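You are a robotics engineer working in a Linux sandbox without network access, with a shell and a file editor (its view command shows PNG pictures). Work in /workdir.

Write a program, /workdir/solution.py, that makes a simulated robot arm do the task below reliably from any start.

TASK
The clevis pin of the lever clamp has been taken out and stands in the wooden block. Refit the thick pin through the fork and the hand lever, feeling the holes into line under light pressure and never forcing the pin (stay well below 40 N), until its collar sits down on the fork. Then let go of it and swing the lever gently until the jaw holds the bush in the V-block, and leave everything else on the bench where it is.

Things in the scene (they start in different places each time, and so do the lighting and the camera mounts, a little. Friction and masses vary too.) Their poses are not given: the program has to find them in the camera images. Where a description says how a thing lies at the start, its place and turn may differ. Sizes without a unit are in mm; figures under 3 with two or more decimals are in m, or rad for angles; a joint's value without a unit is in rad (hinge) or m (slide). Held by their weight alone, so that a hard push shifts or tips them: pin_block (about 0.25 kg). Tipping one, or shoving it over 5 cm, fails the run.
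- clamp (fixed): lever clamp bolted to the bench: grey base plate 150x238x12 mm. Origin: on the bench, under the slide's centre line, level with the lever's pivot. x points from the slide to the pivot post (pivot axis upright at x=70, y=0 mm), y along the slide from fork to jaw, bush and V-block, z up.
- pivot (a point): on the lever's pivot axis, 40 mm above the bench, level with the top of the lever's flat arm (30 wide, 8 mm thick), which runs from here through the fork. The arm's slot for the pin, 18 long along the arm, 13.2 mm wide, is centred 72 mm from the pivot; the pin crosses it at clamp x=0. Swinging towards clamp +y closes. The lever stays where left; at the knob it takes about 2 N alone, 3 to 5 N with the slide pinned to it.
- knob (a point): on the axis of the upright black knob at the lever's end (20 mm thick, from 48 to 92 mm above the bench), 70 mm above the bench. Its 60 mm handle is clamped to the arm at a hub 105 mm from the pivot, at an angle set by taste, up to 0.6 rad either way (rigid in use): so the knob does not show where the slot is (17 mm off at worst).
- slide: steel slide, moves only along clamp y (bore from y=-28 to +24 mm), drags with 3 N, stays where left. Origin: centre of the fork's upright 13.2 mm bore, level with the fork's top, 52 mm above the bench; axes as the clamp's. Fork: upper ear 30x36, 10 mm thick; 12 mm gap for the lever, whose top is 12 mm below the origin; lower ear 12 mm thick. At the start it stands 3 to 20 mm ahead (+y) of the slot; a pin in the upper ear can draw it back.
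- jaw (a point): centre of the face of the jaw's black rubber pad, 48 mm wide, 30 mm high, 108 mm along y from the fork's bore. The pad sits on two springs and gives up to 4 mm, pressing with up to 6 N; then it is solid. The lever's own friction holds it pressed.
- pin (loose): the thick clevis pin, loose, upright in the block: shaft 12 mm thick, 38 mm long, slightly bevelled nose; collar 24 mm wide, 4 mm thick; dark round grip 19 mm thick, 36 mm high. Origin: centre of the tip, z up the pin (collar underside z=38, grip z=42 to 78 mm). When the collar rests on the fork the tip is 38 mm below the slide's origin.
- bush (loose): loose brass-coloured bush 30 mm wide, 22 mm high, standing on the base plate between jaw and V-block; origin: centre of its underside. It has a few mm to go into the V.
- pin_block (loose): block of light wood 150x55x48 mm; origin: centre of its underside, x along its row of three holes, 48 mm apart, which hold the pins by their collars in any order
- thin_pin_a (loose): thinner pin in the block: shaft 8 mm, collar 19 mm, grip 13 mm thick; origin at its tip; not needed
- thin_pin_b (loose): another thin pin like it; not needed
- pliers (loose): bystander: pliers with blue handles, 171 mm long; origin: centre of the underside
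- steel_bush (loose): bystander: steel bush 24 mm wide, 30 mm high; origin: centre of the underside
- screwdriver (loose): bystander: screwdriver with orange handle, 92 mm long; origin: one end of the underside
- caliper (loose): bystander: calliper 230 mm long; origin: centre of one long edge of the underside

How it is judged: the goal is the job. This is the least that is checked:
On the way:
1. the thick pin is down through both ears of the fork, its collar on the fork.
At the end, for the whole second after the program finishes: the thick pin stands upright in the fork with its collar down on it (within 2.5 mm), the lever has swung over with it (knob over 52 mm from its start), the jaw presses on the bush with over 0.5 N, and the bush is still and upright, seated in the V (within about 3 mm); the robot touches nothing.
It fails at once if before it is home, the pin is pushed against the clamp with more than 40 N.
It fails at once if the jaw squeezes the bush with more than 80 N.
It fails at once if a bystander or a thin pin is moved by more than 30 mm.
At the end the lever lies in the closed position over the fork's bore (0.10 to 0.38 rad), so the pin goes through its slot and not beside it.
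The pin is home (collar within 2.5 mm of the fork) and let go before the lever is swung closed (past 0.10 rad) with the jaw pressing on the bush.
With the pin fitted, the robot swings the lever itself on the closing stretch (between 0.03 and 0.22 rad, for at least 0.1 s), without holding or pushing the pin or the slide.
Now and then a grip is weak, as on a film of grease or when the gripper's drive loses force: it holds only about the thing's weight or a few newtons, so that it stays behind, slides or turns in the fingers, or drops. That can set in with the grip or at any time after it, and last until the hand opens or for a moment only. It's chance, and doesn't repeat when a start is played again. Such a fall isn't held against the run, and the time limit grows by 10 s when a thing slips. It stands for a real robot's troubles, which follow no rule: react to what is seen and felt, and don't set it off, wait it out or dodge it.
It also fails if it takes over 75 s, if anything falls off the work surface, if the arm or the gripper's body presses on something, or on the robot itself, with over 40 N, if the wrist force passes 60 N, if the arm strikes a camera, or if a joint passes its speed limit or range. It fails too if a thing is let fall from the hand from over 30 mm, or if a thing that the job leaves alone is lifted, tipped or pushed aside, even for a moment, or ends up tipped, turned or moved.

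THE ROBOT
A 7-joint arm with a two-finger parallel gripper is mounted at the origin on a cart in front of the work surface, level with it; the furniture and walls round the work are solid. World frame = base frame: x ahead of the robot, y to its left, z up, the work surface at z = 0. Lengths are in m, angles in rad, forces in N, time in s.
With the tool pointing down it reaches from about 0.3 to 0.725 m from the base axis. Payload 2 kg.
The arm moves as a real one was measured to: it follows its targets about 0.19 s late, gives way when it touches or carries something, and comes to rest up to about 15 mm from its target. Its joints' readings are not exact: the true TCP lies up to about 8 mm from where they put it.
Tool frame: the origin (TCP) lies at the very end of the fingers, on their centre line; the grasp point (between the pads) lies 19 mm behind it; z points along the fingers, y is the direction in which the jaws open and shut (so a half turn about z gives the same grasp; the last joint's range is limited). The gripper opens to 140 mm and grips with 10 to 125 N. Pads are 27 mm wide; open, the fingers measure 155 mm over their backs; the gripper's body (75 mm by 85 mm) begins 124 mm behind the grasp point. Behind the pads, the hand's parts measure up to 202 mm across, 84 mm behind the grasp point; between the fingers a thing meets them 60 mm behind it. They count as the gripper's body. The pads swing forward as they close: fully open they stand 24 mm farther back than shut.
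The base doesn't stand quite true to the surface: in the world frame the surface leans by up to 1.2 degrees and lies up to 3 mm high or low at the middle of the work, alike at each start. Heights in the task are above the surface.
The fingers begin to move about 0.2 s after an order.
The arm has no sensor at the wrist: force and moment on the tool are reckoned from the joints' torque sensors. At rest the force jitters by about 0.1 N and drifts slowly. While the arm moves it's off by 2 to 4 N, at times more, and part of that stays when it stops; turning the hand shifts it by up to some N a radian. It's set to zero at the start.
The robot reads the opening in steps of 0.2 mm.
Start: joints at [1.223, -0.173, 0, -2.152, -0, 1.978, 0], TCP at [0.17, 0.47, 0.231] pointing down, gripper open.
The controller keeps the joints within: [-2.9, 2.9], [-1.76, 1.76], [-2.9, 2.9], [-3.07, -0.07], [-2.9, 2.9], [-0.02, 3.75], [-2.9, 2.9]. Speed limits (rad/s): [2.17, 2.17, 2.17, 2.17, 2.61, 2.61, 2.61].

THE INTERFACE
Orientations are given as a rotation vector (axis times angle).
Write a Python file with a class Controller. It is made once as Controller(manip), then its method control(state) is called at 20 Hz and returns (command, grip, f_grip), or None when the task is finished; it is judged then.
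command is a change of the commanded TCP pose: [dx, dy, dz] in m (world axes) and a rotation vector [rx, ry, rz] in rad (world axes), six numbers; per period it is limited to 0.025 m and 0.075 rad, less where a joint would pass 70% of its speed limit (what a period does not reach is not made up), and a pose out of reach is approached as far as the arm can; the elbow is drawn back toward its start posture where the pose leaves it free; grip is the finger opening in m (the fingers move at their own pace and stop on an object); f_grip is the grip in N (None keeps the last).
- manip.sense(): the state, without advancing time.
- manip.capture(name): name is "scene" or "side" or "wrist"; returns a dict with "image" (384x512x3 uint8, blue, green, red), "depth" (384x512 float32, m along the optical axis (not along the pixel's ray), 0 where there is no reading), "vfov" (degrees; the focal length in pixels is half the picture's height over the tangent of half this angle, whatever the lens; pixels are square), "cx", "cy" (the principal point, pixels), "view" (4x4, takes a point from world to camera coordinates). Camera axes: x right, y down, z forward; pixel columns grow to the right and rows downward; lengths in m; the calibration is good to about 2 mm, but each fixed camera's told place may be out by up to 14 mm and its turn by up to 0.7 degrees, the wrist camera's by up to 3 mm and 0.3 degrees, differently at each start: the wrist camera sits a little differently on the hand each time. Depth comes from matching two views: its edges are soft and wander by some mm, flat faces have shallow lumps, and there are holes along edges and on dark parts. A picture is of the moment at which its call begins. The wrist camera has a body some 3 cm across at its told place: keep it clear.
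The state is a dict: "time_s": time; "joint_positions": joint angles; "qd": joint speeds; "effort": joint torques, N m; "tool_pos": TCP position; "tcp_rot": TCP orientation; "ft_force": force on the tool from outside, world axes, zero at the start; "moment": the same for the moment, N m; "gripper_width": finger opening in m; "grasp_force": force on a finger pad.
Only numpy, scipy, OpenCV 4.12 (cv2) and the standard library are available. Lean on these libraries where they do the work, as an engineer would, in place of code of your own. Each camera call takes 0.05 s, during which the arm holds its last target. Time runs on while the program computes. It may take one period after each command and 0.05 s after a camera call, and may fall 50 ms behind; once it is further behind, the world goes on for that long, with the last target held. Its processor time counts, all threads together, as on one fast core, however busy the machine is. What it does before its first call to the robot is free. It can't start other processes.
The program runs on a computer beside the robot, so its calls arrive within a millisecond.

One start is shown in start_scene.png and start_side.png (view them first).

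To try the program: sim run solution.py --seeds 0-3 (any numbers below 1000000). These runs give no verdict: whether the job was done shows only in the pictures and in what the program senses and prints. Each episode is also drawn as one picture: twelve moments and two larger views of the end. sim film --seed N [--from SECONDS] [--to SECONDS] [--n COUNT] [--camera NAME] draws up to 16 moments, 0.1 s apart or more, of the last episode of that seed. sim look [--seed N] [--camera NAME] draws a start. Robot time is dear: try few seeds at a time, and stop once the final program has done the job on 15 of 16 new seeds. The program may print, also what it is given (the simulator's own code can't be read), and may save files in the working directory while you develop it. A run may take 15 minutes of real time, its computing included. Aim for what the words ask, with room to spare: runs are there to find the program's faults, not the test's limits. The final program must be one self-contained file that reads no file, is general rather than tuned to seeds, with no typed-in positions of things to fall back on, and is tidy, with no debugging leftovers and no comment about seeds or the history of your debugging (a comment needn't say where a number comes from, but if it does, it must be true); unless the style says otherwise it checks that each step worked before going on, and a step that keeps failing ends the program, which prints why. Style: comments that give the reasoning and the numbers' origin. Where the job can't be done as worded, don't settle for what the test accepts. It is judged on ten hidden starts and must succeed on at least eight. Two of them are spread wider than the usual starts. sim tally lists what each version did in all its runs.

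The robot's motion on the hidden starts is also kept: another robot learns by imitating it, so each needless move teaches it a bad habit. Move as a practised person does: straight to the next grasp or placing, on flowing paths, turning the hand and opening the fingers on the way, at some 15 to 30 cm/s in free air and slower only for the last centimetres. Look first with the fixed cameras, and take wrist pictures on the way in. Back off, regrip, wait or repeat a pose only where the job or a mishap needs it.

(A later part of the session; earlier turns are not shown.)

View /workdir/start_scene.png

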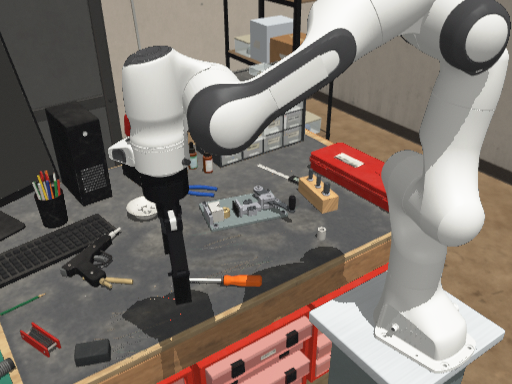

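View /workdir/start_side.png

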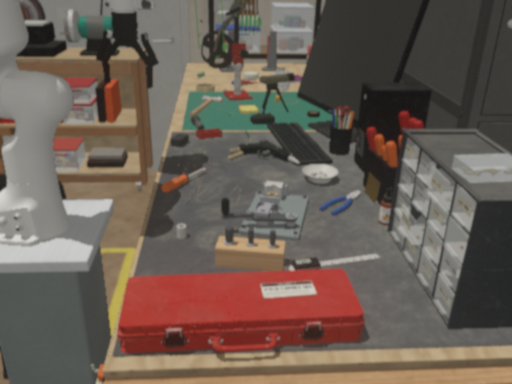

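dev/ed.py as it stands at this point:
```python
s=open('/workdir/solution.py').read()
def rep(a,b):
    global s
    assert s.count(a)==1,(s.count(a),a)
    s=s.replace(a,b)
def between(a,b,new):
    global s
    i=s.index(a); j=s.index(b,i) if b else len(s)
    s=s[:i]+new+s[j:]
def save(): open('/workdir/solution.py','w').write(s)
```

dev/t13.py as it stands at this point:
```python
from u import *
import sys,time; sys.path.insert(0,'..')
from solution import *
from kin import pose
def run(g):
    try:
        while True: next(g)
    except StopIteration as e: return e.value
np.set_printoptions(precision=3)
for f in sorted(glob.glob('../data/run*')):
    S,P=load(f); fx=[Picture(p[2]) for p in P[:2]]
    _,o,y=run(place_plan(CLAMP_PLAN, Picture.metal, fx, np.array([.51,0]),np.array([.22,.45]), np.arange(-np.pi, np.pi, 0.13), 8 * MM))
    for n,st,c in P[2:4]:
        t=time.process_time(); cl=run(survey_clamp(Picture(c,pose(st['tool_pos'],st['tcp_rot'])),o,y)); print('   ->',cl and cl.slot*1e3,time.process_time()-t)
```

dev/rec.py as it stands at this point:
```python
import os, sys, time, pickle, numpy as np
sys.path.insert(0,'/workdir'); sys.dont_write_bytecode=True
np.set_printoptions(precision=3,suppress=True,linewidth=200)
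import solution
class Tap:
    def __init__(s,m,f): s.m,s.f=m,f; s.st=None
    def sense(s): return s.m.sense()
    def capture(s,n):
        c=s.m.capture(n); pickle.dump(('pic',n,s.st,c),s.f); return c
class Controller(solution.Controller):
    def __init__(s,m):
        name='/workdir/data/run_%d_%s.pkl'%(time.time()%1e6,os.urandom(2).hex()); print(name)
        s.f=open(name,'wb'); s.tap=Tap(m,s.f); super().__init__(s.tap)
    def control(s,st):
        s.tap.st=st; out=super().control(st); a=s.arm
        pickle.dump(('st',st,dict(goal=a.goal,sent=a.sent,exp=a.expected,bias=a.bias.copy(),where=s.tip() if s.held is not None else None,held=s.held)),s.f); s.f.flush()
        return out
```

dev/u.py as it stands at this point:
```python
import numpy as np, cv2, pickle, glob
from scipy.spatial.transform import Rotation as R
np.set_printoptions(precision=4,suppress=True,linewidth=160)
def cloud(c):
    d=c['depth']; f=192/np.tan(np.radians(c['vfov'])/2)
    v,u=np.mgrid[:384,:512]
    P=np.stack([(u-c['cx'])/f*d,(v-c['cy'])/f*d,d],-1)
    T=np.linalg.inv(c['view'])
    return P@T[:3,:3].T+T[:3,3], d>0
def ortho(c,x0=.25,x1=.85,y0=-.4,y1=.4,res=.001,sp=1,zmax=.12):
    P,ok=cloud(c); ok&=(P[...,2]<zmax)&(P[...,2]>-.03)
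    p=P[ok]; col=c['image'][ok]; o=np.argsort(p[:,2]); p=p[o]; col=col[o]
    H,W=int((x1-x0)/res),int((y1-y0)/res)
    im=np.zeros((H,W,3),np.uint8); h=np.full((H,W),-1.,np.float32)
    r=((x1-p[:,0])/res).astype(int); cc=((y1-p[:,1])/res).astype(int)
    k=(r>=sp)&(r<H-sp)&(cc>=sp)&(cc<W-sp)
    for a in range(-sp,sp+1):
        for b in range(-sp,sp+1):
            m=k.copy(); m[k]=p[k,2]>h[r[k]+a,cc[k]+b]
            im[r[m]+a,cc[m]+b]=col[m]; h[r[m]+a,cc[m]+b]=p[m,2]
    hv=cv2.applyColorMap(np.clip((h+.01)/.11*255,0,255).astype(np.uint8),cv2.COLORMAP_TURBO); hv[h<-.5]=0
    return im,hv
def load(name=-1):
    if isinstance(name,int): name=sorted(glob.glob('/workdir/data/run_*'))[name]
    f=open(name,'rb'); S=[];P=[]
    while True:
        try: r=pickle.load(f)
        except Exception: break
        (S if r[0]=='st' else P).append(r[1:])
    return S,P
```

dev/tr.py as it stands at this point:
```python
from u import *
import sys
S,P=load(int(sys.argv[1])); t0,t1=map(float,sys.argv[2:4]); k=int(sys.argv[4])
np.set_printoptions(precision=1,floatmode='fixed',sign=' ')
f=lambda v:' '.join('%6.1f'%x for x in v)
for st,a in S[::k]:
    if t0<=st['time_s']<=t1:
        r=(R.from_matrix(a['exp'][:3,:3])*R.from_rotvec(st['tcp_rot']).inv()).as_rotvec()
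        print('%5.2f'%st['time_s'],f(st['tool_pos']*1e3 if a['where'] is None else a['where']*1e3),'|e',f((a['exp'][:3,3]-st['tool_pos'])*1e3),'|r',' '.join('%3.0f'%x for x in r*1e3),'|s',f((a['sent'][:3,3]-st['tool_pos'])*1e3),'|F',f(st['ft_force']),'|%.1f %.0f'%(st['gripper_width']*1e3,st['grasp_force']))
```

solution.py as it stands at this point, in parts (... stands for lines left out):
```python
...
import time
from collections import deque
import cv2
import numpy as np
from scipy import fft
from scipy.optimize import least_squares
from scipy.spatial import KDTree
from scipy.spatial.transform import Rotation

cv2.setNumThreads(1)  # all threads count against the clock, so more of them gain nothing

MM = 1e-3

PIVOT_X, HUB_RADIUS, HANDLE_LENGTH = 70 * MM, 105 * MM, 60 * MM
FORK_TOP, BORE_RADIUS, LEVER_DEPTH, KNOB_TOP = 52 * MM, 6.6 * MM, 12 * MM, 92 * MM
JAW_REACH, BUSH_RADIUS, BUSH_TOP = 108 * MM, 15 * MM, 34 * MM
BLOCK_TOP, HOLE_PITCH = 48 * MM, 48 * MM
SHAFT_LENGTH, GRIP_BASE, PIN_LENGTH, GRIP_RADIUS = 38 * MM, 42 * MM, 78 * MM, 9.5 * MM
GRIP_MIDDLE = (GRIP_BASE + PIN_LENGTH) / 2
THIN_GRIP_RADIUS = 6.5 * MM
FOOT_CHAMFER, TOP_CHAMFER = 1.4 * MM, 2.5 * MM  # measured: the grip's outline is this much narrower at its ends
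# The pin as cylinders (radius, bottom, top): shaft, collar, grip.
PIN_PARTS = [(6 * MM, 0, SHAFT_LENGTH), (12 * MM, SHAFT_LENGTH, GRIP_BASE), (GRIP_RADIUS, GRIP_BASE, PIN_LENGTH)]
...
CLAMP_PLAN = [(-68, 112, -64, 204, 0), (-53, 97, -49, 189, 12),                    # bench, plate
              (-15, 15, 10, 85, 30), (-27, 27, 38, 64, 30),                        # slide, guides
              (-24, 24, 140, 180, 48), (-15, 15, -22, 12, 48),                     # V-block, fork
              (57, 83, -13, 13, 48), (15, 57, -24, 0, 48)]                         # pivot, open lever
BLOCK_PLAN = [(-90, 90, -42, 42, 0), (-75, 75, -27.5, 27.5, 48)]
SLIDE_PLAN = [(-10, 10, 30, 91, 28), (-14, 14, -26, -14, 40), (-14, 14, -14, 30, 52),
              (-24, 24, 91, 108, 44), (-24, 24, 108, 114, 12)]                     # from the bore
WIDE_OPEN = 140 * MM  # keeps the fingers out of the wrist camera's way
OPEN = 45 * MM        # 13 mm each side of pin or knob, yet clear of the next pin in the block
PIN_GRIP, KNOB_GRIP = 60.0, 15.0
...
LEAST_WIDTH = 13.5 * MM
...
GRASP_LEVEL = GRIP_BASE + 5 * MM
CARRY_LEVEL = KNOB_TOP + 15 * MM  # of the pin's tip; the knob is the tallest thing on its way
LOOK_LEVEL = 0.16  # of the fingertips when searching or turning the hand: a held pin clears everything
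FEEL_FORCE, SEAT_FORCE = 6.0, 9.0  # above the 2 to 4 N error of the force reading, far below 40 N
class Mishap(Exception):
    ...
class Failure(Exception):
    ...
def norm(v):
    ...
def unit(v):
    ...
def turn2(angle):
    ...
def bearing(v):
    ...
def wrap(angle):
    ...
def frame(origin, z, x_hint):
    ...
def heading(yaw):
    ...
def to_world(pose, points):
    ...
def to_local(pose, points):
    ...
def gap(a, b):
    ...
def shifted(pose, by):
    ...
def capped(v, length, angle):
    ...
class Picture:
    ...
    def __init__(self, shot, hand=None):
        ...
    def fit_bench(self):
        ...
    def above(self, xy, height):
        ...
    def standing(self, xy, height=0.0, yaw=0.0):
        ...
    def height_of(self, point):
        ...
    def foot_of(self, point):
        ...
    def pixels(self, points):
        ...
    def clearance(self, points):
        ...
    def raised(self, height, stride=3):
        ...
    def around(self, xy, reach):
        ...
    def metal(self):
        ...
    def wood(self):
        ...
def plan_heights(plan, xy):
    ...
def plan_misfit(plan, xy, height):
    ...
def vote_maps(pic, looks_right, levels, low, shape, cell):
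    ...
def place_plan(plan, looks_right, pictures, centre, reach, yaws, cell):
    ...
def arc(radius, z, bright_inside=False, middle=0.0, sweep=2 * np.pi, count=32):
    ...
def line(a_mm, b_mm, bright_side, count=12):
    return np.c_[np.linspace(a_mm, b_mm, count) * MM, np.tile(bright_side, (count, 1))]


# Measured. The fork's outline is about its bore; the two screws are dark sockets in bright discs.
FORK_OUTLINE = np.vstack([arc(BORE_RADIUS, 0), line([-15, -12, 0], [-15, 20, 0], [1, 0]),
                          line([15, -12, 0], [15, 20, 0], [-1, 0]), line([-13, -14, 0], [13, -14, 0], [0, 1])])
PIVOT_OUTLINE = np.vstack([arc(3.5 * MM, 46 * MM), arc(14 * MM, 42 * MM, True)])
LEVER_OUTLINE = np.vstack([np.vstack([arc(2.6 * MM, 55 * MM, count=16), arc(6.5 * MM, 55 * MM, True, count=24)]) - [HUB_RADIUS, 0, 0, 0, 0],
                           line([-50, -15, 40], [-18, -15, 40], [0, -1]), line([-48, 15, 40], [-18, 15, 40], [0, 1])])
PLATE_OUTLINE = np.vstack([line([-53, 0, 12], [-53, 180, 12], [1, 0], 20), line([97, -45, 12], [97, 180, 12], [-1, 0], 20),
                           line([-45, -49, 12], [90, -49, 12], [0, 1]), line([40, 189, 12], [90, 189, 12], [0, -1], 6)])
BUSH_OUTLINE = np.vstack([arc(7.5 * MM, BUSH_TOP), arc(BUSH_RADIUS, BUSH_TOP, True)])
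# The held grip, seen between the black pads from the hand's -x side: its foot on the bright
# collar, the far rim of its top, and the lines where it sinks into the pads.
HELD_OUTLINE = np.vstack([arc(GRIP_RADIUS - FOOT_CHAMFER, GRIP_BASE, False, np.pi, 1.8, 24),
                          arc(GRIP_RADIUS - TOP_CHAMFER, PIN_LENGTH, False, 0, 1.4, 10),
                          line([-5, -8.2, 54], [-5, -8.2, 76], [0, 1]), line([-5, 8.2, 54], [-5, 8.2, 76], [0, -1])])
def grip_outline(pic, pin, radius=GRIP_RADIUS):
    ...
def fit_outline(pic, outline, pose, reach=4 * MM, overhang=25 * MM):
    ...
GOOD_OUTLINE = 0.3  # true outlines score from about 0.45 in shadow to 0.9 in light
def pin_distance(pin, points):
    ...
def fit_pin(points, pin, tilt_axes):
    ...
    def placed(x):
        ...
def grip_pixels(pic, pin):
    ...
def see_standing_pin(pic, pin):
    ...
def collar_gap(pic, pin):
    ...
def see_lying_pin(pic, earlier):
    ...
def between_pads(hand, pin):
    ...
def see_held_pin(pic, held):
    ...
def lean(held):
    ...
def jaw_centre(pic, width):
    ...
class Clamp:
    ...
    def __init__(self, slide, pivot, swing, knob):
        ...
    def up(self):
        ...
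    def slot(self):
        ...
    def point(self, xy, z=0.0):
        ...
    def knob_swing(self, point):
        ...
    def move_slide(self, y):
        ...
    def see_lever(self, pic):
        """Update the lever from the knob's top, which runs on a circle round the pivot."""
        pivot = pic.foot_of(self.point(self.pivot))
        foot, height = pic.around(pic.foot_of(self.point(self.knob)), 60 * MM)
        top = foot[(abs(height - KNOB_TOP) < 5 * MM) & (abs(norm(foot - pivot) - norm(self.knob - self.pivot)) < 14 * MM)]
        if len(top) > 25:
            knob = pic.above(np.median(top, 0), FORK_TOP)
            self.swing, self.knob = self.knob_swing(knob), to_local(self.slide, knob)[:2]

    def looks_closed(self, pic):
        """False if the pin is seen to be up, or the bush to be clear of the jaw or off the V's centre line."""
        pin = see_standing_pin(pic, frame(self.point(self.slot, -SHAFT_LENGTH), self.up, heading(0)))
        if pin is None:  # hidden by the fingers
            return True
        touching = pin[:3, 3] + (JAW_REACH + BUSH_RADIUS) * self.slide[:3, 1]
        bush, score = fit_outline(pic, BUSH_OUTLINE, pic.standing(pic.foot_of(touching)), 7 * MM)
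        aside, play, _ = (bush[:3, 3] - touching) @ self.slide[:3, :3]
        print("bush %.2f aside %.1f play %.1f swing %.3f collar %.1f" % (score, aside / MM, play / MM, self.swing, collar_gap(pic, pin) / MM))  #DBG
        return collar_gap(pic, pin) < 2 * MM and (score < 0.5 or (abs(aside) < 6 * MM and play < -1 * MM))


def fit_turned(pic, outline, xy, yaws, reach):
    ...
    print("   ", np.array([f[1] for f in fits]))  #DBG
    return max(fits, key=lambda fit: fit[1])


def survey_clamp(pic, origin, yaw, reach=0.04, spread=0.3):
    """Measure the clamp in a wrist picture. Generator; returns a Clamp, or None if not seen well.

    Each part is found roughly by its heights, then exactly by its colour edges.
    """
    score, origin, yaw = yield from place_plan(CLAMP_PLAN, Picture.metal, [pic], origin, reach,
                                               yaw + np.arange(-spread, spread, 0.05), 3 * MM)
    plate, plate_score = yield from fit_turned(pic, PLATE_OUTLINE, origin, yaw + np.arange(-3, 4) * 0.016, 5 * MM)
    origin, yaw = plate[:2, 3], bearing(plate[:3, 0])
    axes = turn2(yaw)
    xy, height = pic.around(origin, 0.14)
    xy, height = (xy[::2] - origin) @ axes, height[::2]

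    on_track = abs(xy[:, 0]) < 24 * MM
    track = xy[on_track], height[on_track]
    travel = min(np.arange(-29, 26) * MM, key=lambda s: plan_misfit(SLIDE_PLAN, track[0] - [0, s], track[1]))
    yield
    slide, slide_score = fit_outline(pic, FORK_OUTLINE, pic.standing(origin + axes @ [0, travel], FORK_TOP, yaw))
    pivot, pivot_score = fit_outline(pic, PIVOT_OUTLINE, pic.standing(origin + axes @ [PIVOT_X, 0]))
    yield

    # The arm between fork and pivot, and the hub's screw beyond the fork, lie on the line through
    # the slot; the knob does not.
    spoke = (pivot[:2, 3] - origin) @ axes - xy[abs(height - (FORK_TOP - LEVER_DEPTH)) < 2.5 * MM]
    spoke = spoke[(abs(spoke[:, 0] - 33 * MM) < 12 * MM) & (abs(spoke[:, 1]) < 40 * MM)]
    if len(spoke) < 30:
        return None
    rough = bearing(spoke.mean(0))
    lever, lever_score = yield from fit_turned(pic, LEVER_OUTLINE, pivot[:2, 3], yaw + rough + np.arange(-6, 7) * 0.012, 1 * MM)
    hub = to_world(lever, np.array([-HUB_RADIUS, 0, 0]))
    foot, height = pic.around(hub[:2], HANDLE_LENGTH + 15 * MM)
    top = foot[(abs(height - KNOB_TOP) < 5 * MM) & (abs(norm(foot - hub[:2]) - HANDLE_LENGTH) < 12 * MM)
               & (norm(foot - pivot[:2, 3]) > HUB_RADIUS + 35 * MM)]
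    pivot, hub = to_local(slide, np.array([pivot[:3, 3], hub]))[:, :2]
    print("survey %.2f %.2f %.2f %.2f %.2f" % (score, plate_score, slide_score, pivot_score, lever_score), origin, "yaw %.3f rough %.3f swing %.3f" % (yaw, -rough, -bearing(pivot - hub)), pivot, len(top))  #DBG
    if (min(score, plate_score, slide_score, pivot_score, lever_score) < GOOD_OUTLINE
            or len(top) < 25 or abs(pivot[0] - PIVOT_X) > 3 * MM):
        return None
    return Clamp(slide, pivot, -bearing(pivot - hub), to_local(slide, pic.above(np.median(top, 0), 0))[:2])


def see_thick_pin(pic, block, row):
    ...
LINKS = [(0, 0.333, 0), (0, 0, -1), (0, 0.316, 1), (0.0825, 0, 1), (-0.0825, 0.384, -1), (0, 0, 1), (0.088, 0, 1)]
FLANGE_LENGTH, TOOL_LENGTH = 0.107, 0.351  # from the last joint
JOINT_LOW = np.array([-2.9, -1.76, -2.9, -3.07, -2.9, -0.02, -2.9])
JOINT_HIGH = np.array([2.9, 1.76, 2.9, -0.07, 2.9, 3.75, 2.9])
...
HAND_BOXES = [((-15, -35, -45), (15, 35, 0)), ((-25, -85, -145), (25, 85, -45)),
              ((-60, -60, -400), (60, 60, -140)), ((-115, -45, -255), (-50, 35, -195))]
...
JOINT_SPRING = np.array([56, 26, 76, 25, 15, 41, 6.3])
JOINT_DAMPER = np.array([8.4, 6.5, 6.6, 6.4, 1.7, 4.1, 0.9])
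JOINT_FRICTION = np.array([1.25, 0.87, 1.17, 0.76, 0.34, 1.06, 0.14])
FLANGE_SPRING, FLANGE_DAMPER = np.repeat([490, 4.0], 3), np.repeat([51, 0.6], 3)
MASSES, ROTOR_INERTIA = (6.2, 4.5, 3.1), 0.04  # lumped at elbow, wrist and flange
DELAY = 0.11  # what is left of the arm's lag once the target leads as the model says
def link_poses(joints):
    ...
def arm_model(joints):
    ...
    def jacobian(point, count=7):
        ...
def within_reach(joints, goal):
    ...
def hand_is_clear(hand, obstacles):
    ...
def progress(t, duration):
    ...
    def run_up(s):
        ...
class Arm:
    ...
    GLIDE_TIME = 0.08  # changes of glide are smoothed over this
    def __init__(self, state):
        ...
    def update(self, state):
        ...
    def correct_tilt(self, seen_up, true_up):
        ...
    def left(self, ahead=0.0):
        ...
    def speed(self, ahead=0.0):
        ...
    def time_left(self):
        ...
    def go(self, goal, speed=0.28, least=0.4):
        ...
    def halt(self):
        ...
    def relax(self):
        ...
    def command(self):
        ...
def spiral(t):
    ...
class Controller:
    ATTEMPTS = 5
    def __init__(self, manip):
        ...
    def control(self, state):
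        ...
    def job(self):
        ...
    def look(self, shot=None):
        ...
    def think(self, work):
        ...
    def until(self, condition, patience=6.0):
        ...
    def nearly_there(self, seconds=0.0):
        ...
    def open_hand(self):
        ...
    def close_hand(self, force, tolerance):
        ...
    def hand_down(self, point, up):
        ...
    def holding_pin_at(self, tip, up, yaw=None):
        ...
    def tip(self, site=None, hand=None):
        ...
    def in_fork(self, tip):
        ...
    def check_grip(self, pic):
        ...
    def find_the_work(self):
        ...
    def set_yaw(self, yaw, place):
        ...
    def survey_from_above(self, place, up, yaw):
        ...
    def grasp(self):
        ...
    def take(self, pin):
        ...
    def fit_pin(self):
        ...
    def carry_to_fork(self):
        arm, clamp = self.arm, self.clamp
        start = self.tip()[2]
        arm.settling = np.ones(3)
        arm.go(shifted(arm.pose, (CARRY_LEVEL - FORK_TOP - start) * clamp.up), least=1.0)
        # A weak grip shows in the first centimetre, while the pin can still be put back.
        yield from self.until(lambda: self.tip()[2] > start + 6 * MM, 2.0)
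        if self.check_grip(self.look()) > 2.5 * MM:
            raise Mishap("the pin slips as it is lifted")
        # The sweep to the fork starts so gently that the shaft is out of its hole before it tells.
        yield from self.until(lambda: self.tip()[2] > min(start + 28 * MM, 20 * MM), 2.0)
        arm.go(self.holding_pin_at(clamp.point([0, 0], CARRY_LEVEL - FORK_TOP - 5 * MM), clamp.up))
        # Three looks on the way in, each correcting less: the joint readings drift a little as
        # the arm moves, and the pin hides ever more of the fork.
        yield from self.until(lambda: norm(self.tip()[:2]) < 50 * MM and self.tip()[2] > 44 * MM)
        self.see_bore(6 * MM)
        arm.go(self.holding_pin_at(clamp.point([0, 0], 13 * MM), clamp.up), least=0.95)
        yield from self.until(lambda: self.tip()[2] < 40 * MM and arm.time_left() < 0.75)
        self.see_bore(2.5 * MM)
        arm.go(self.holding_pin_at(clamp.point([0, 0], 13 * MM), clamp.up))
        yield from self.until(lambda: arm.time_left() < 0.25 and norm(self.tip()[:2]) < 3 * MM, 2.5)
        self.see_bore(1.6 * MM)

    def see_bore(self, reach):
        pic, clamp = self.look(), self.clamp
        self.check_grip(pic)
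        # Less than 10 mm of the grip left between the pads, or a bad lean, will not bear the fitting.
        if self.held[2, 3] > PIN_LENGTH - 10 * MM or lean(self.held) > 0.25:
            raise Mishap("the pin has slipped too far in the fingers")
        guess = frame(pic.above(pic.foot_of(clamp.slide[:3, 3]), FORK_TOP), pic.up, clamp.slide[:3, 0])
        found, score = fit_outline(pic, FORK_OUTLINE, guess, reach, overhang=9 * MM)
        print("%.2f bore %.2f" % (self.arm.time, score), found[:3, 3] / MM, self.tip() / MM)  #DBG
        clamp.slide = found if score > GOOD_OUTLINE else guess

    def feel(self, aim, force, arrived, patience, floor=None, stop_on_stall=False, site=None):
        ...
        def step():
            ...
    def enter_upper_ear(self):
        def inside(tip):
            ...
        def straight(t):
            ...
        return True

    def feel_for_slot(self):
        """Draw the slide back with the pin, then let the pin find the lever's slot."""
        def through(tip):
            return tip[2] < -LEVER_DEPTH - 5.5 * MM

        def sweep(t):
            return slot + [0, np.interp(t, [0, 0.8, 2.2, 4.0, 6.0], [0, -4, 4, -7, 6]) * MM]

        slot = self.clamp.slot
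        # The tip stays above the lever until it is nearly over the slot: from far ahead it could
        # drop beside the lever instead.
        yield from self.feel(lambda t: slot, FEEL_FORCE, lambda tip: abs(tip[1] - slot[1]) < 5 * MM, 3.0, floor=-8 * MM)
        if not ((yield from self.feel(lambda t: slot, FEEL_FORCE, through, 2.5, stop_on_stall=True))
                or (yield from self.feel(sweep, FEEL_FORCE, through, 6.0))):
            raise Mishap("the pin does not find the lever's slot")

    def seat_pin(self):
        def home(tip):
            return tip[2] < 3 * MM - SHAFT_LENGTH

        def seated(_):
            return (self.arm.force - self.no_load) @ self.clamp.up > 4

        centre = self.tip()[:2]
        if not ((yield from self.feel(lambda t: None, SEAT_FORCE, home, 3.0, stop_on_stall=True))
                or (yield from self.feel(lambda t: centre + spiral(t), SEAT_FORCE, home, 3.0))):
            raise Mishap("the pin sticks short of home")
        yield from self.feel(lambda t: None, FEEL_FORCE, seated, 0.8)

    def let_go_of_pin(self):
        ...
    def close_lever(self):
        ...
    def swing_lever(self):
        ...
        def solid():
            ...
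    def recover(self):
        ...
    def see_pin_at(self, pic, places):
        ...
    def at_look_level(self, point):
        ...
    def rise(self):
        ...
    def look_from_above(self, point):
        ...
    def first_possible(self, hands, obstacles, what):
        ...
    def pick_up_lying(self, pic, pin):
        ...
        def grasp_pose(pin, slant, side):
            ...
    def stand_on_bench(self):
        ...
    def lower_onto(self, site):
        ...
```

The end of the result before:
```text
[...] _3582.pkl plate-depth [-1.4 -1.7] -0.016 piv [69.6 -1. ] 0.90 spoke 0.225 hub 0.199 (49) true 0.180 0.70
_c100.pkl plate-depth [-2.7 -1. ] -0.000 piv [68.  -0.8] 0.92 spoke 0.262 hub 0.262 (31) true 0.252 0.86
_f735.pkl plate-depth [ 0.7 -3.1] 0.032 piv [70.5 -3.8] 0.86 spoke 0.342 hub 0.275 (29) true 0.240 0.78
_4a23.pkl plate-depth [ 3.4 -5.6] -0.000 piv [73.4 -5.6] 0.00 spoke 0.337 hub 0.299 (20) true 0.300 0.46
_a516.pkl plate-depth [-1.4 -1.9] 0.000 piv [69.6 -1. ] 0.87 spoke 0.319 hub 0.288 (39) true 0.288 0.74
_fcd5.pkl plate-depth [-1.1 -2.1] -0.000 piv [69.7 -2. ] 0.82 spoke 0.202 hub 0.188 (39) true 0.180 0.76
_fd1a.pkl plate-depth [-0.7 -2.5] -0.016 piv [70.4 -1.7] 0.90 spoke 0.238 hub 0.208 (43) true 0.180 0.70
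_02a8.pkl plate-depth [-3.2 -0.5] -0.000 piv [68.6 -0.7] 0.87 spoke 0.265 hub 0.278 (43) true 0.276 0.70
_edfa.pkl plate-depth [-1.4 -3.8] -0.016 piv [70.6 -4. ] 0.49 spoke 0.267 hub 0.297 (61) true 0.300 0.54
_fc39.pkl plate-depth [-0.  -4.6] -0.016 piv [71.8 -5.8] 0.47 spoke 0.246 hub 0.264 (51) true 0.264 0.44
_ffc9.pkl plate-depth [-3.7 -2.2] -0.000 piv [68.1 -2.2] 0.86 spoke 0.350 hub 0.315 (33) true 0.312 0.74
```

```bash
cd /workdir/dev; cat > e.py <<'E'
from ed import *
between('LEVER_OUTLINE =','PLATE_OUTLINE =','''HUB_OUTLINE = np.vstack([arc(2.6 * MM, HUB_TOP, count=16), arc(6.5 * MM, HUB_TOP, True, count=24)])
LEVER_OUTLINE = np.vstack([HUB_OUTLINE - [HUB_RADIUS, 0, 0, 0, 0],
                           line([-50, -15, 40], [-18, -15, 40], [0, -1]), line([-48, 15, 40], [-18, 15, 40], [0, 1])])
''')
rep('''JAW_REACH, BUSH_RADIUS''','''HUB_TOP = 55 * MM  # measured: the head of the screw that clamps the handle
JAW_REACH, BUSH_RADIUS''')
between('''    Each part is found roughly by''','''    pivot, hub = to_local(slide''','''    Each part is found roughly by its heights, then exactly by its colour edges. In a moving
    picture these trail the depth by up to some 5 mm, but all by the same amount.
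    """
    score, origin, yaw = yield from place_plan(CLAMP_PLAN, Picture.metal, [pic], origin, reach,
                                               yaw + np.arange(-spread, spread, 0.05), 3 * MM)
    plate, plate_score = yield from fit_turned(pic, PLATE_OUTLINE, origin, yaw + np.arange(-3, 4) * 0.018, 7 * MM)
    yaw = bearing(plate[:3, 0])
    axes = turn2(yaw)
    xy, height = pic.around(origin, 0.14)
    xy = (xy - origin) @ axes

    on_track = np.flatnonzero(abs(xy[:, 0]) < 24 * MM)[::2]
    travel = min(np.arange(-32, 28) * MM, key=lambda s: plan_misfit(SLIDE_PLAN, xy[on_track] - [0, s], height[on_track]))
    yield
    slide, slide_score = fit_outline(pic, FORK_OUTLINE, pic.standing(origin + axes @ [0, travel], FORK_TOP, yaw), 6 * MM)
    pivot, pivot_score = fit_outline(pic, PIVOT_OUTLINE, shifted(plate, PIVOT_X * plate[:3, 0]))
    yield

    # The hub's screw lies on the line from the pivot through the slot; the knob does not.
    spoke = [PIVOT_X, 0] - xy[abs(height - HUB_TOP) < 2.5 * MM]
    spoke = spoke[(abs(norm(spoke) - HUB_RADIUS) < 8 * MM) & (spoke[:, 0] > 0.85 * HUB_RADIUS)]
    if len(spoke) < 12:
        return None
    rough = bearing(np.median(spoke, 0))
    lever, lever_score = yield from fit_turned(pic, LEVER_OUTLINE, pivot[:2, 3], yaw + rough + np.arange(-6, 7) * 0.012, 1 * MM)
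    hub = to_world(lever, np.array([-HUB_RADIUS, 0, 0]))
    foot, height = pic.around(hub[:2], HANDLE_LENGTH + 20 * MM)
    top = foot[(abs(height - KNOB_TOP) < 5 * MM) & (abs(norm(foot - hub[:2]) - HANDLE_LENGTH) < 15 * MM)
               & (norm(foot - pivot[:2, 3]) > HUB_RADIUS + 35 * MM)]
''')
between('''        """Update the lever from the knob's top''','''    def looks_closed''','''        """Update the lever: roughly from the knob's top, which runs on a circle round the pivot,
        then exactly from the hub's screw if that is in view."""
        pivot = pic.foot_of(self.point(self.pivot))
        foot, height = pic.around(pic.foot_of(self.point(self.knob)), 60 * MM)
        top = foot[(abs(height - KNOB_TOP) < 5 * MM) & (abs(norm(foot - pivot) - norm(self.knob - self.pivot)) < 14 * MM)]
        if len(top) > 25:
            knob = pic.above(np.median(top, 0), FORK_TOP)
            self.swing, self.knob = self.knob_swing(knob), to_local(self.slide, knob)[:2]
        guess = self.point(self.pivot - HUB_RADIUS * heading(-self.swing)[:2])
        hub, score = fit_outline(pic, HUB_OUTLINE, pic.standing(pic.foot_of(guess)), 6 * MM, overhang=12 * MM)
        spoke = self.pivot - to_local(self.slide, hub[:3, 3])[:2]
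        print("    lever %.3f hub %.3f r %.1f score %.2f" % (self.swing, -bearing(spoke), norm(spoke) / MM, score), self.knob / MM)  #DBG
        if score > 1.5 * GOOD_OUTLINE and abs(norm(spoke) - HUB_RADIUS) < 3 * MM:
            self.swing = -bearing(spoke)

''')
rep('''        clamp.slide = found if score > GOOD_OUTLINE else guess
''','''        clamp.slide = found if score > GOOD_OUTLINE else guess
        clamp.see_lever(pic)
''')
rep("self.see_bore(2.5 * MM)","self.see_bore(3.5 * MM)")
rep("self.see_bore(1.6 * MM)","self.see_bore(2 * MM)")
between('''        def sweep(t):''','''    def seat_pin''','''        def sweep(end):
            """Feel along at 1 cm/s. The aim runs up to 5 mm past the end, as friction holds the tip back."""
            start = self.tip()[1]
            way = np.sign(end - start)

            def over(tip):
                blocked = abs((self.arm.force - self.no_load) @ self.clamp.slide[:3, 1]) > 13
                return through(tip) or way * (tip[1] - end) > 0 or (blocked and way * (tip[1] - start) > 1 * MM)

            yield from self.feel(lambda t: np.array([0, start + way * min(10 * MM * t, abs(end - start) + 5 * MM)]),
                                 FEEL_FORCE, over, 3.0)

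        slot = self.clamp.slot
        # The tip stays above the lever until it is nearly over the slot: from far ahead it could
        # drop beside the lever instead.
        yield from self.feel(lambda t: slot, FEEL_FORCE, lambda tip: abs(tip[1] - slot[1]) < 5 * MM, 3.0, floor=-8 * MM)
        yield from self.feel(lambda t: slot, FEEL_FORCE, through, 2.5, stop_on_stall=True)
        for offset in (-4 * MM, 4 * MM, -9 * MM, 9 * MM):
            if not through(self.tip()):
                yield from sweep(slot[1] + offset)
        if not through(self.tip()):
            raise Mishap("the pin does not find the lever's slot")

''')
save()
E
python e.py; OMP_NUM_THREADS=1 python t13.py | grep -v '^    \[' | awk 'NR%4==1||NR%4==2' | paste - - | cut -c1-170
cat > /workdir/dev/rec.py <<'E'
import os, sys, time, pickle, numpy as np
sys.path.insert(0,'/workdir'); sys.dont_write_bytecode=True
np.set_printoptions(precision=3,suppress=True,linewidth=200)
import solution
class Tap:
    def __init__(s,m,name): s.m,s.name,s.n=m,name,0; s.f=open(name,'wb'); s.st=None
    def sense(s): return s.m.sense()
    def dump(s,r):
        if s.f.tell()>40e6: s.n+=1; s.f=open(s.name.replace('/run_','/more_')+'.%d'%s.n,'wb')
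        pickle.dump(r,s.f); s.f.flush()
    def capture(s,n):
        c=s.m.capture(n); s.dump(('pic',n,s.st,c)); return c
class Controller(solution.Controller):
    def __init__(s,m):
        name='/workdir/data/run_%d_%s.pkl'%(time.time()%1e6,os.urandom(2).hex()); print(name)
        s.tap=Tap(m,name); super().__init__(s.tap)
    def control(s,st):
        s.tap.st=st; out=super().control(st); a=s.arm
        s.tap.dump(('st',st,dict(goal=a.goal,sent=a.sent,exp=a.expected,bias=a.bias.copy(),where=s.tip() if s.held is not None else None,held=s.held,skew=a.skew)))
        return out
E
python - <<'E'
s=open('/workdir/dev/u.py').read()
i=s.index("    f=open(name,'rb'); S=[]")
s=s[:i]+'''    S=[];P=[]
    for n in [name]+sorted(glob.glob(name.replace('/run_','/more_')+'.*')):
        f=open(n,'rb')
        while True:
            try: r=pickle.load(f)
            except Exception: break
            (S if r[0]=='st' else P).append(r[1:])
    return S,P
'''
s=s.replace("    if isinstance(name,int): name=","    if isinstance(name,str) and len(name)==4: name=glob.glob('/workdir/data/run_*%s.pkl'%name)[0]\n    if isinstance(name,int): name=")
open('/workdir/dev/u.py','w').write(s)
E
sed -i 's/load(int(sys.argv\[1\]))/load(sys.argv[1])/' tr.py pp.py; df -h /workdir | tail -1
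```

```text
survey 1.15 0.53 0.85 0.89 0.66 [0.534 0.058] yaw 0.047 rough -0.283 swing -0.276 [0.07  0.008] 196	   -> [  0.    -12.334] 0.1223126109999999
survey 1.15 0.49 0.86 0.93 0.70 [0.533 0.059] yaw 0.043 rough -0.285 swing -0.280 [0.07  0.008] 203	   -> [  0.    -12.352] 0.16712546500000003
survey 0.93 0.62 0.81 0.80 0.84 [0.554 0.032] yaw -0.259 rough -0.277 swing -0.283 [0.07  0.005] 217	   -> [  0.    -15.615] 0.17274845800000005
survey 0.72 0.55 0.75 0.91 0.73 [0.545 0.067] yaw -0.140 rough -0.344 swing -0.303 [0.07  0.002] 178	   -> [  0.    -19.868] 0.117533098
survey 0.80 0.82 0.84 0.91 0.70 [0.535 0.128] yaw -0.176 rough -0.199 swing -0.193 [0.07  0.005] 140	   -> [ 0.   -8.19] 0.1068769679999999
survey 0.97 0.65 0.85 0.94 0.87 [0.542 0.064] yaw -0.082 rough -0.262 swing -0.261 [0.07  0.007] 185	   -> [  0.    -11.595] 0.19708637699999976
survey 0.98 0.52 0.80 0.86 0.77 [0.518 0.115] yaw 0.154 rough -0.280 swing -0.260 [0.07  0.006] 173	   -> [  0.   -12.82] 0.2248220599999997
survey 0.58 0.56 0.42 0.00 0.46 [0.583 0.029] yaw -0.289 rough -0.299 swing -0.291 [0.071 0.004] 174	   -> None 0.17154480099999958
survey 0.70 0.83 0.79 0.88 0.74 [0.554 0.121] yaw -0.200 rough -0.288 swing -0.294 [0.07  0.003] 170	   -> [  0.    -18.195] 0.10959506900000004
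survey 1.22 0.49 0.77 0.81 0.77 [0.499 0.115] yaw 0.143 rough -0.188 swing -0.181 [0.07  0.006] 181	   -> [ 0.    -6.517] 0.131969271
survey 0.77 0.67 0.76 0.91 0.70 [0.558 0.072] yaw -0.225 rough -0.208 swing -0.192 [0.07  0.003] 164	   -> [  0.    -10.938] 0.1198948780000002
survey 1.05 0.50 0.52 0.87 0.70 [0.569 0.064] yaw -0.204 rough -0.278 swing -0.270 [0.07  0.004] 219	   -> [  0.    -15.232] 0.12265219799999993
survey 1.09 0.62 0.45 0.49 0.52 [0.586 0.03 ] yaw -0.310 rough -0.298 swing -0.293 [0.071 0.005] 187	   -> [  0.    -16.129] 0.13406562099999952
survey 1.03 0.47 0.43 0.48 0.44 [0.6   0.057] yaw -0.296 rough -0.265 swing -0.232 [ 0.072 -0.002] 243	   -> [  0.    -18.206] 0.1275867650000002
survey 1.04 0.62 0.73 0.86 0.75 [0.526 0.111] yaw -0.156 rough -0.315 swing -0.307 [0.07  0.002] 198	   -> [  0.    -20.054] 0.13326600899999974
/dev/vda        252G  3.0G   79G   4% /
```

```bash
cd /workdir/dev; cat > fault.py <<'E'
import sys; sys.path.insert(0,'/workdir/dev'); sys.dont_write_bytecode=True
import rec, numpy as np
from solution import *
class Faulty(rec.Controller):
    """Emulates a lost grip by holding the fingers a little open."""
    on=None; done=False; LAST=99; WIDTH=.0215
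    def when(s): return False
    def control(s,st):
        out=super().control(st)
        if out is None: return out
        if s.on is None and s.held is not None and s.when(): s.on=st['time_s']; print('FAULT',s.on,s.tip()/MM)
        if s.on is not None and not s.done:
            if out[1]>0 or st['time_s']>s.on+s.LAST: s.done=True
            else: return out[0],s.WIDTH,out[2]
        return out
E
mk(){ printf "import sys; sys.path.insert(0,'/workdir/dev'); sys.dont_write_bytecode=True\nfrom fault import *\nclass Controller(Faulty):\n    LAST=$2\n    def when(s): return $3\n" > f_$1.py; }
mk stay 99 "True"
mk transit 0.5 "norm(s.tip(s.stood)[:2])>.05"
mk above 0.5 "norm(s.tip()[:2])<.03"
mk ear 99 "s.in_fork(s.tip())"
cd ..; (sim run dev/f_stay.py --seeds 16 > o1 & sim run dev/f_transit.py --seeds 17 > o2 & sim run dev/f_above.py --seeds 18 >o3 & sim run dev/f_ear.py --seeds 11 > o4; wait); cat o1 o2 o3 o4 | grep -v '^        \['
```

```text
seed 16: ran (19.67 s, 0.12 s of it while the program computed)
  peaks (forces smoothed over 0.04 s; joint_speed as a share of its limit): {'wrist_N': 13.04, 'joint_speed': 0.38}
  printed:
    /workdir/data/run_227517_2d1f.pkl
    coarse 0.4750779 [ 0.593 -0.036] -0.10040282857246226 1.0875928 [ 0.406 -0.14 ] 0.2573334572287235
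    survey 1.08 0.55 0.85 0.83 0.72 [ 0.598 -0.055] yaw -0.105 rough -0.196 swing -0.182 [0.07  0.004] 238
    clamp [ 0.597 -0.059  0.058] [ 0.    -0.009] [-0.079 -0.055] [ 0.018  0.002 -0.   ]
    hole 0.36 0.93 [0.004 0.003]
    hole 0.40 0.87 [0.004 0.002]
    hole 0.90 0.52 [0.002 0.002]
    pin [ 0.452 -0.136  0.018] 0.0100831322790422 [-0.     0.001  0.   ]
    5.88 held [ 1.284 -0.515 47.22 ] 0.0006957278771814446 [-0.026 -1.486 47.007]
    FAULT 5.875 [-134.283  -92.564  -41.787]
    6.28 MOVED [-24.615   0.309  57.581] 0.10034194322979673
    At 6.3 s: the pin slips as it is lifted
        lever -0.185 hub -0.180 r 107.3 score 0.72 [-81.479 -56.085]
    pin [ 0.453 -0.136  0.018] 0.009942115614064977 [-0.  0.  0.]
    8.22 held [ 1.457 -0.529 48.856] -0.00039678124025955115 [ 0.315 -0.529 48.696]
    9.62 bore 0.00 [596.941 -58.505  58.514] [-30.936 -21.613  50.647]
        lever -0.173 hub -0.175 r 106.2 score 0.74 [-79.68 -54.24]
    10.12 bore 0.49 [596.226 -56.702  58.414] [-1.696 -0.666 39.437]
        lever -0.184 hub -0.186 r 105.2 score 0.82 [-78.095 -55.146]
    10.38 bore 0.57 [596.41  -56.452  58.452] [-0.636 -1.249 20.308]
        lever -0.188 hub -0.188 r 105.3 score 0.87 [-78.184 -55.634]
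    11.68 feel [ 0.255  0.783 -6.931] [ 0.162 -0.252 -0.78 ] True
    12.07 feel [  0.32   -5.482 -10.143] [0.038 3.163 0.209] True
    12.93 feel [  0.69   -9.241 -18.236] [1.051 2.606 0.536] True
    13.62 feel [  0.89   -9.024 -35.351] [3.198 1.796 1.832] True
    13.82 feel [  1.008  -8.972 -38.45 ] [0.684 1.755 6.004] True
        lever -0.189 hub -0.185 r 105.2 score 0.78 [-77.582 -55.452]
    home (np.float64(-1.3094429016077824e-05), array([  1.27 ,  -8.589, -38.255])) [ 0.    -9.513]
    0.203/0.1 0.216/1.0 0.227/1.0 0.234/1.5 0.238/2.4 0.243/2.5 0.249/2.5 0.256/3.1 0.258/3.3 0.259/3.5 0.261/4.1 0.263/5.4 0.265/6.4 0.266/7.3     lever 0.248 hub 0.243 r 104.5 score 0.83 [-89.656  12.017]
    bush 0.59 aside -1.5 play -5.9 swing 0.243 collar -0.2
seed 16 drawn, picture: /workdir/pics/film_36_16.png
1 run
seed 17: ran (36.54 s, 0.19 s of it while the program computed)
  peaks (forces smoothed over 0.04 s; joint_speed as a share of its limit): {'wrist_N': 11.64, 'joint_speed': 0.72}
  printed:
    /workdir/data/run_227519_93fd.pkl
    coarse 0.32684278 [0.564 0.131] -0.050454446442928395 1.0858123 [ 0.552 -0.174] 0.5099743360608238
    survey 1.09 0.72 0.84 0.88 0.76 [0.575 0.12 ] yaw -0.093 rough -0.205 swing -0.220 [0.07  0.008] 216
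    clamp [0.573 0.113 0.057] [ 0.    -0.008] [-0.094 -0.01 ] [ 0.01   0.009 -0.   ]
    hole 0.84 0.45 [-0.001 -0.   ]
    hole 0.40 1.00 [-0.002 -0.004]
    hole 0.42 1.02 [-0.    -0.003]
    pin [ 0.498 -0.214  0.017] 0.0101757446456585 [ 0.     0.001 -0.   ]
    5.34 held [ 0.498 -0.404 45.612] 0.00021353888870976833 [-0.857 -0.137 46.097]
    FAULT 6.5417 [ -35.097 -276.775   53.965]
    At 7.3 s: the pin has left the fingers
    lying 819 686 164.42833096459 [ 0.531 -0.054  0.021] [ 0.204  0.976 -0.075]
    lying 819 572 164.02046798978822 [ 0.53  -0.059  0.021] [ 0.21   0.975 -0.066]
    lying 819 402 147.4004401367346 [0.546 0.027 0.021] [-0.191 -0.979 -0.075]
    lying 819 383 151.7167832148218 [0.549 0.044 0.022] [-0.135 -0.988 -0.08 ]
    lying again 1064 288.7608761898742 [ 0.004  0.002  0.002 -0.009  0.002  0.004]
    13.54 held [-42.08   -0.832  25.297] 0.871014067686533 [-46.848  -0.797  27.578]
    14.34 MOVED [-46.384  -0.646  28.008] 0.871014067686533
    19.64 feel [ 2.263 -1.446 -0.132] [-2.016 -0.084  3.144] False
        lever -0.237 hub -0.224 r 106.1 score 0.77 [-92.935 -12.657]
    pin [ 0.556 -0.005  0.006] 0.00011086703362434825 [ 0.     0.001 -0.   ]
    24.79 held [ 0.208 -0.45  45.591] 0.0009765535599567813 [-0.334 -1.414 45.817]
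    25.89 bore 0.85 [573.212 113.551  57.314] [ -4.299 -48.077  51.619]
        lever -0.219 hub -0.221 r 105.6 score 0.76 [-92.67 -11.83]
    26.39 bore 0.67 [572.846 113.845  57.52 ] [-1.131 -0.396 38.71 ]
        lever -0.218 hub -0.217 r 105.3 score 0.85 [-91.536 -11.318]
    26.64 bore 0.63 [573.057 114.27   57.553] [-0.573 -0.233 20.895]
        lever -0.218 hub -0.218 r 105.4 score 0.86 [-91.733 -11.521]
    27.94 feel [ 1.031 -0.606 -6.945] [-0.506  0.589  0.734] True
    28.29 MOVED [-0.804 -0.45  45.733] 0.025541275984745256
    28.29 feel [  0.004  -3.501 -10.165] [-1.184  2.651 -0.729] True
    28.99 feel [  0.216  -5.77  -12.327] [-1.73   4.799  4.034] False
    29.69 feel [ -0.072  -9.057 -19.351] [0.65  5.022 2.213] True
    30.54 feel [ -0.29   -8.196 -35.456] [-0.279  4.072  1.633] True
    30.69 feel [  0.028  -7.988 -37.958] [-1.665  3.76   4.636] True
        lever -0.210 hub -0.209 r 105.3 score 0.81 [-92.032 -10.233]
    home (np.float64(0.00019356008422134752), array([  0.75 ,  -6.786, -37.799])) [ 0.    -6.764]
    0.201/2.0 0.216/1.5 0.229/1.8 0.238/1.8 0.243/2.4 0.248/2.8 0.255/2.6 0.264/2.4 0.274/2.5 0.279/3.6 0.280/4.4 0.280/5.2 0.283/6.1 0.286/7.4     lever 0.276 hub 0.267 r 105.3 score 0.84 [-83.251  68.179]
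    bush 0.47 aside -2.0 play -3.9 swing 0.267 collar 0.4
seed 17 drawn, picture: /workdir/pics/film_37_17.png
1 run
seed 18: ran (17.82 s, 0.17 s of it while the program computed)
  peaks (forces smoothed over 0.04 s; joint_speed as a share of its limit): {'wrist_N': 12.66, 'joint_speed': 0.39}
  printed:
    /workdir/data/run_227519_6038.pkl
    coarse 0.38057533 [0.52  0.145] -0.23374033939840644 0.9072955 [ 0.558 -0.141] 0.0996090992421408
    survey 0.92 0.59 0.52 0.74 0.78 [0.532 0.139] yaw -0.263 rough -0.236 swing -0.220 [0.07  0.008] 185
    clamp [0.531 0.129 0.058] [ 0.    -0.008] [-0.094 -0.029] [ 0.022  0.008 -0.   ]
    hole 0.69 0.50 [-0.    -0.002]
    hole 0.38 0.72 [-0.001  0.004]
    hole 0.36 0.72 [-0.002  0.004]
    pin [ 0.522 -0.151  0.017] 0.010355735044943857 [0.    0.002 0.   ]
    5.28 held [ 0.125 -1.232 46.467] 0.002153191924115567 [-1.353 -1.33  46.489]
    7.18 bore 0.37 [529.693 131.718  58.721] [  8.671 -38.151  51.141]
        lever -0.238 hub -0.219 r 105.4 score 0.69 [-91.412 -31.307]
    FAULT 7.2833 [  6.752 -21.747  48.96 ]
    At 7.7 s: the pin is not to be seen in the fingers
        lever -0.215 hub -0.221 r 105.3 score 0.80 [-91.033 -30.518]
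    pin [0.53  0.125 0.046] 0.039810267528143664 [0.    0.002 0.   ]
    9.48 held [-1.29  -1.482 47.366] 0.002228611425726818 [-1.929 -1.064 47.427]
    9.48 feel [  2.71   -0.    -12.441] [0. 0. 0.] True
    9.93 feel [  1.777   0.338 -12.288] [-1.151  0.572  4.374] False
    10.98 feel [  0.49   -6.473 -16.976] [ 1.921  4.302 -2.116] True
    11.08 feel [  0.187  -5.801 -19.393] [ 3.07   2.97  -3.041] True
    11.58 feel [  0.399  -4.897 -35.37 ] [ 1.681  0.665 -3.063] True
    11.93 feel [  0.689  -4.71  -37.74 ] [0.033 0.016 4.179] True
        lever -0.225 hub -0.225 r 105.5 score 0.79 [-90.621 -25.115]
    home (np.float64(0.000163753015099119), array([  0.929,  -2.213, -38.124])) [ 0.    -2.287]
    0.203/1.1 0.216/2.0 0.227/2.0 0.236/2.0 0.241/2.4 0.246/3.1 0.254/3.1 0.260/4.1 0.262/5.1 0.263/5.8 0.265/6.3 0.267/8.2     lever 0.260 hub 0.253 r 105.0 score 0.68 [-91.228  54.483]
    bush 0.53 aside -2.7 play -3.5 swing 0.253 collar -0.1
seed 18 drawn, picture: /workdir/pics/film_39_18.png
1 run
seed 11: ran (19.3 s)
  peaks (forces smoothed over 0.04 s; joint_speed as a share of its limit): {'wrist_N': 13.43, 'joint_speed': 0.32}
  printed:
    /workdir/data/run_227517_0a8d.pkl
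    coarse 0.5261638 [0.573 0.042] -0.28159265358979546 1.1042395 [ 0.486 -0.206] 0.20840190907519673
    survey 1.08 0.60 0.47 0.50 0.53 [0.583 0.032] yaw -0.310 rough -0.294 swing -0.290 [0.071 0.005] 195
    clamp [0.582 0.024 0.055] [ 0.    -0.016] [-0.091 -0.008] [ 0.013  0.011 -0.   ]
    hole 0.41 0.77 [-0.002 -0.004]
    hole 0.46 0.69 [-0.001 -0.005]
    hole 0.55 0.54 [ 0.001 -0.002]
    pin [ 0.536 -0.208  0.014] 0.009826094614378148 [ 0.001  0.002 -0.   ]
    5.25 held [ 0.787 -1.916 45.175] 0.0006454663778267962 [-0.47  -0.943 45.49 ]
    6.90 bore 0.52 [582.698  27.403  55.682] [  2.768 -47.128  52.305]
        lever -0.328 hub -0.298 r 105.7 score 0.41 [-88.34  -14.098]
    7.40 bore 0.74 [582.673  27.726  55.693] [ 0.611 -1.511 38.339]
        lever -0.317 hub -0.300 r 105.6 score 0.81 [-87.795 -12.281]
    7.65 bore 0.84 [582.968  27.871  55.699] [ 0.573 -2.149 20.766]
        lever -0.298 hub -0.299 r 105.8 score 0.86 [-87.821 -11.918]
    FAULT 8.65 [-0.14   0.029 -3.038]
    8.90 MOVED [ 1.701 -3.937 49.175] 0.0006454663778268
    8.90 feel [  1.375   2.154 -10.659] [-1.296  0.562 -0.113] True
    9.45 MOVED [ 1.681 -3.367 48.026] 0.000645466377826802
    9.55 feel [  0.076 -12.508  -8.341] [-0.117  4.305  0.059] True
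    10.50 feel [  0.822 -17.091 -12.868] [-0.051  4.133  4.854] False
    11.35 feel [  2.092 -21.136 -13.692] [2.093 3.602 5.417] True
    11.90 MOVED [ 2.131 -2.476 46.385] 0.0006454663778268029
    12.00 MOVED [ 2.245 -3.488 44.406] 0.0006454663778268086
    12.15 MOVED [ 4.346 -0.961 44.099] 0.0006454663778268046
    12.15 feel [ -0.044 -20.952 -17.979] [0.778 0.429 2.666] True
    12.70 MOVED [ 6.305 -0.689 44.011] 0.000645466377826802
    13.10 MOVED [ 7.74  -3.945 43.954] 0.0006454663778268007
    13.10 feel [  1.145 -16.983 -36.075] [0.461 3.674 1.472] True
    13.50 feel [  1.482 -16.661 -38.809] [-0.94   3.678  4.629] True
        lever -0.300 hub -0.293 r 105.7 score 0.75 [-88.282 -12.045]
    home (np.float64(-3.448765478455268e-05), array([  1.525, -16.876, -38.287])) [  0.    -16.174]
    0.207/-0.3 0.215/0.5 0.223/1.2 0.231/1.4 0.240/2.2 0.244/3.4 0.245/4.2 0.247/5.1 0.249/5.5 0.251/6.3 0.252/7.3     lever 0.247 hub 0.231 r 105.5 score 0.73 [-75.536  72.743]
    bush 0.40 aside -3.4 play -4.5 swing 0.231 collar -0.0
seed 11 drawn, picture: /workdir/pics/film_38_11.png
1 run
```

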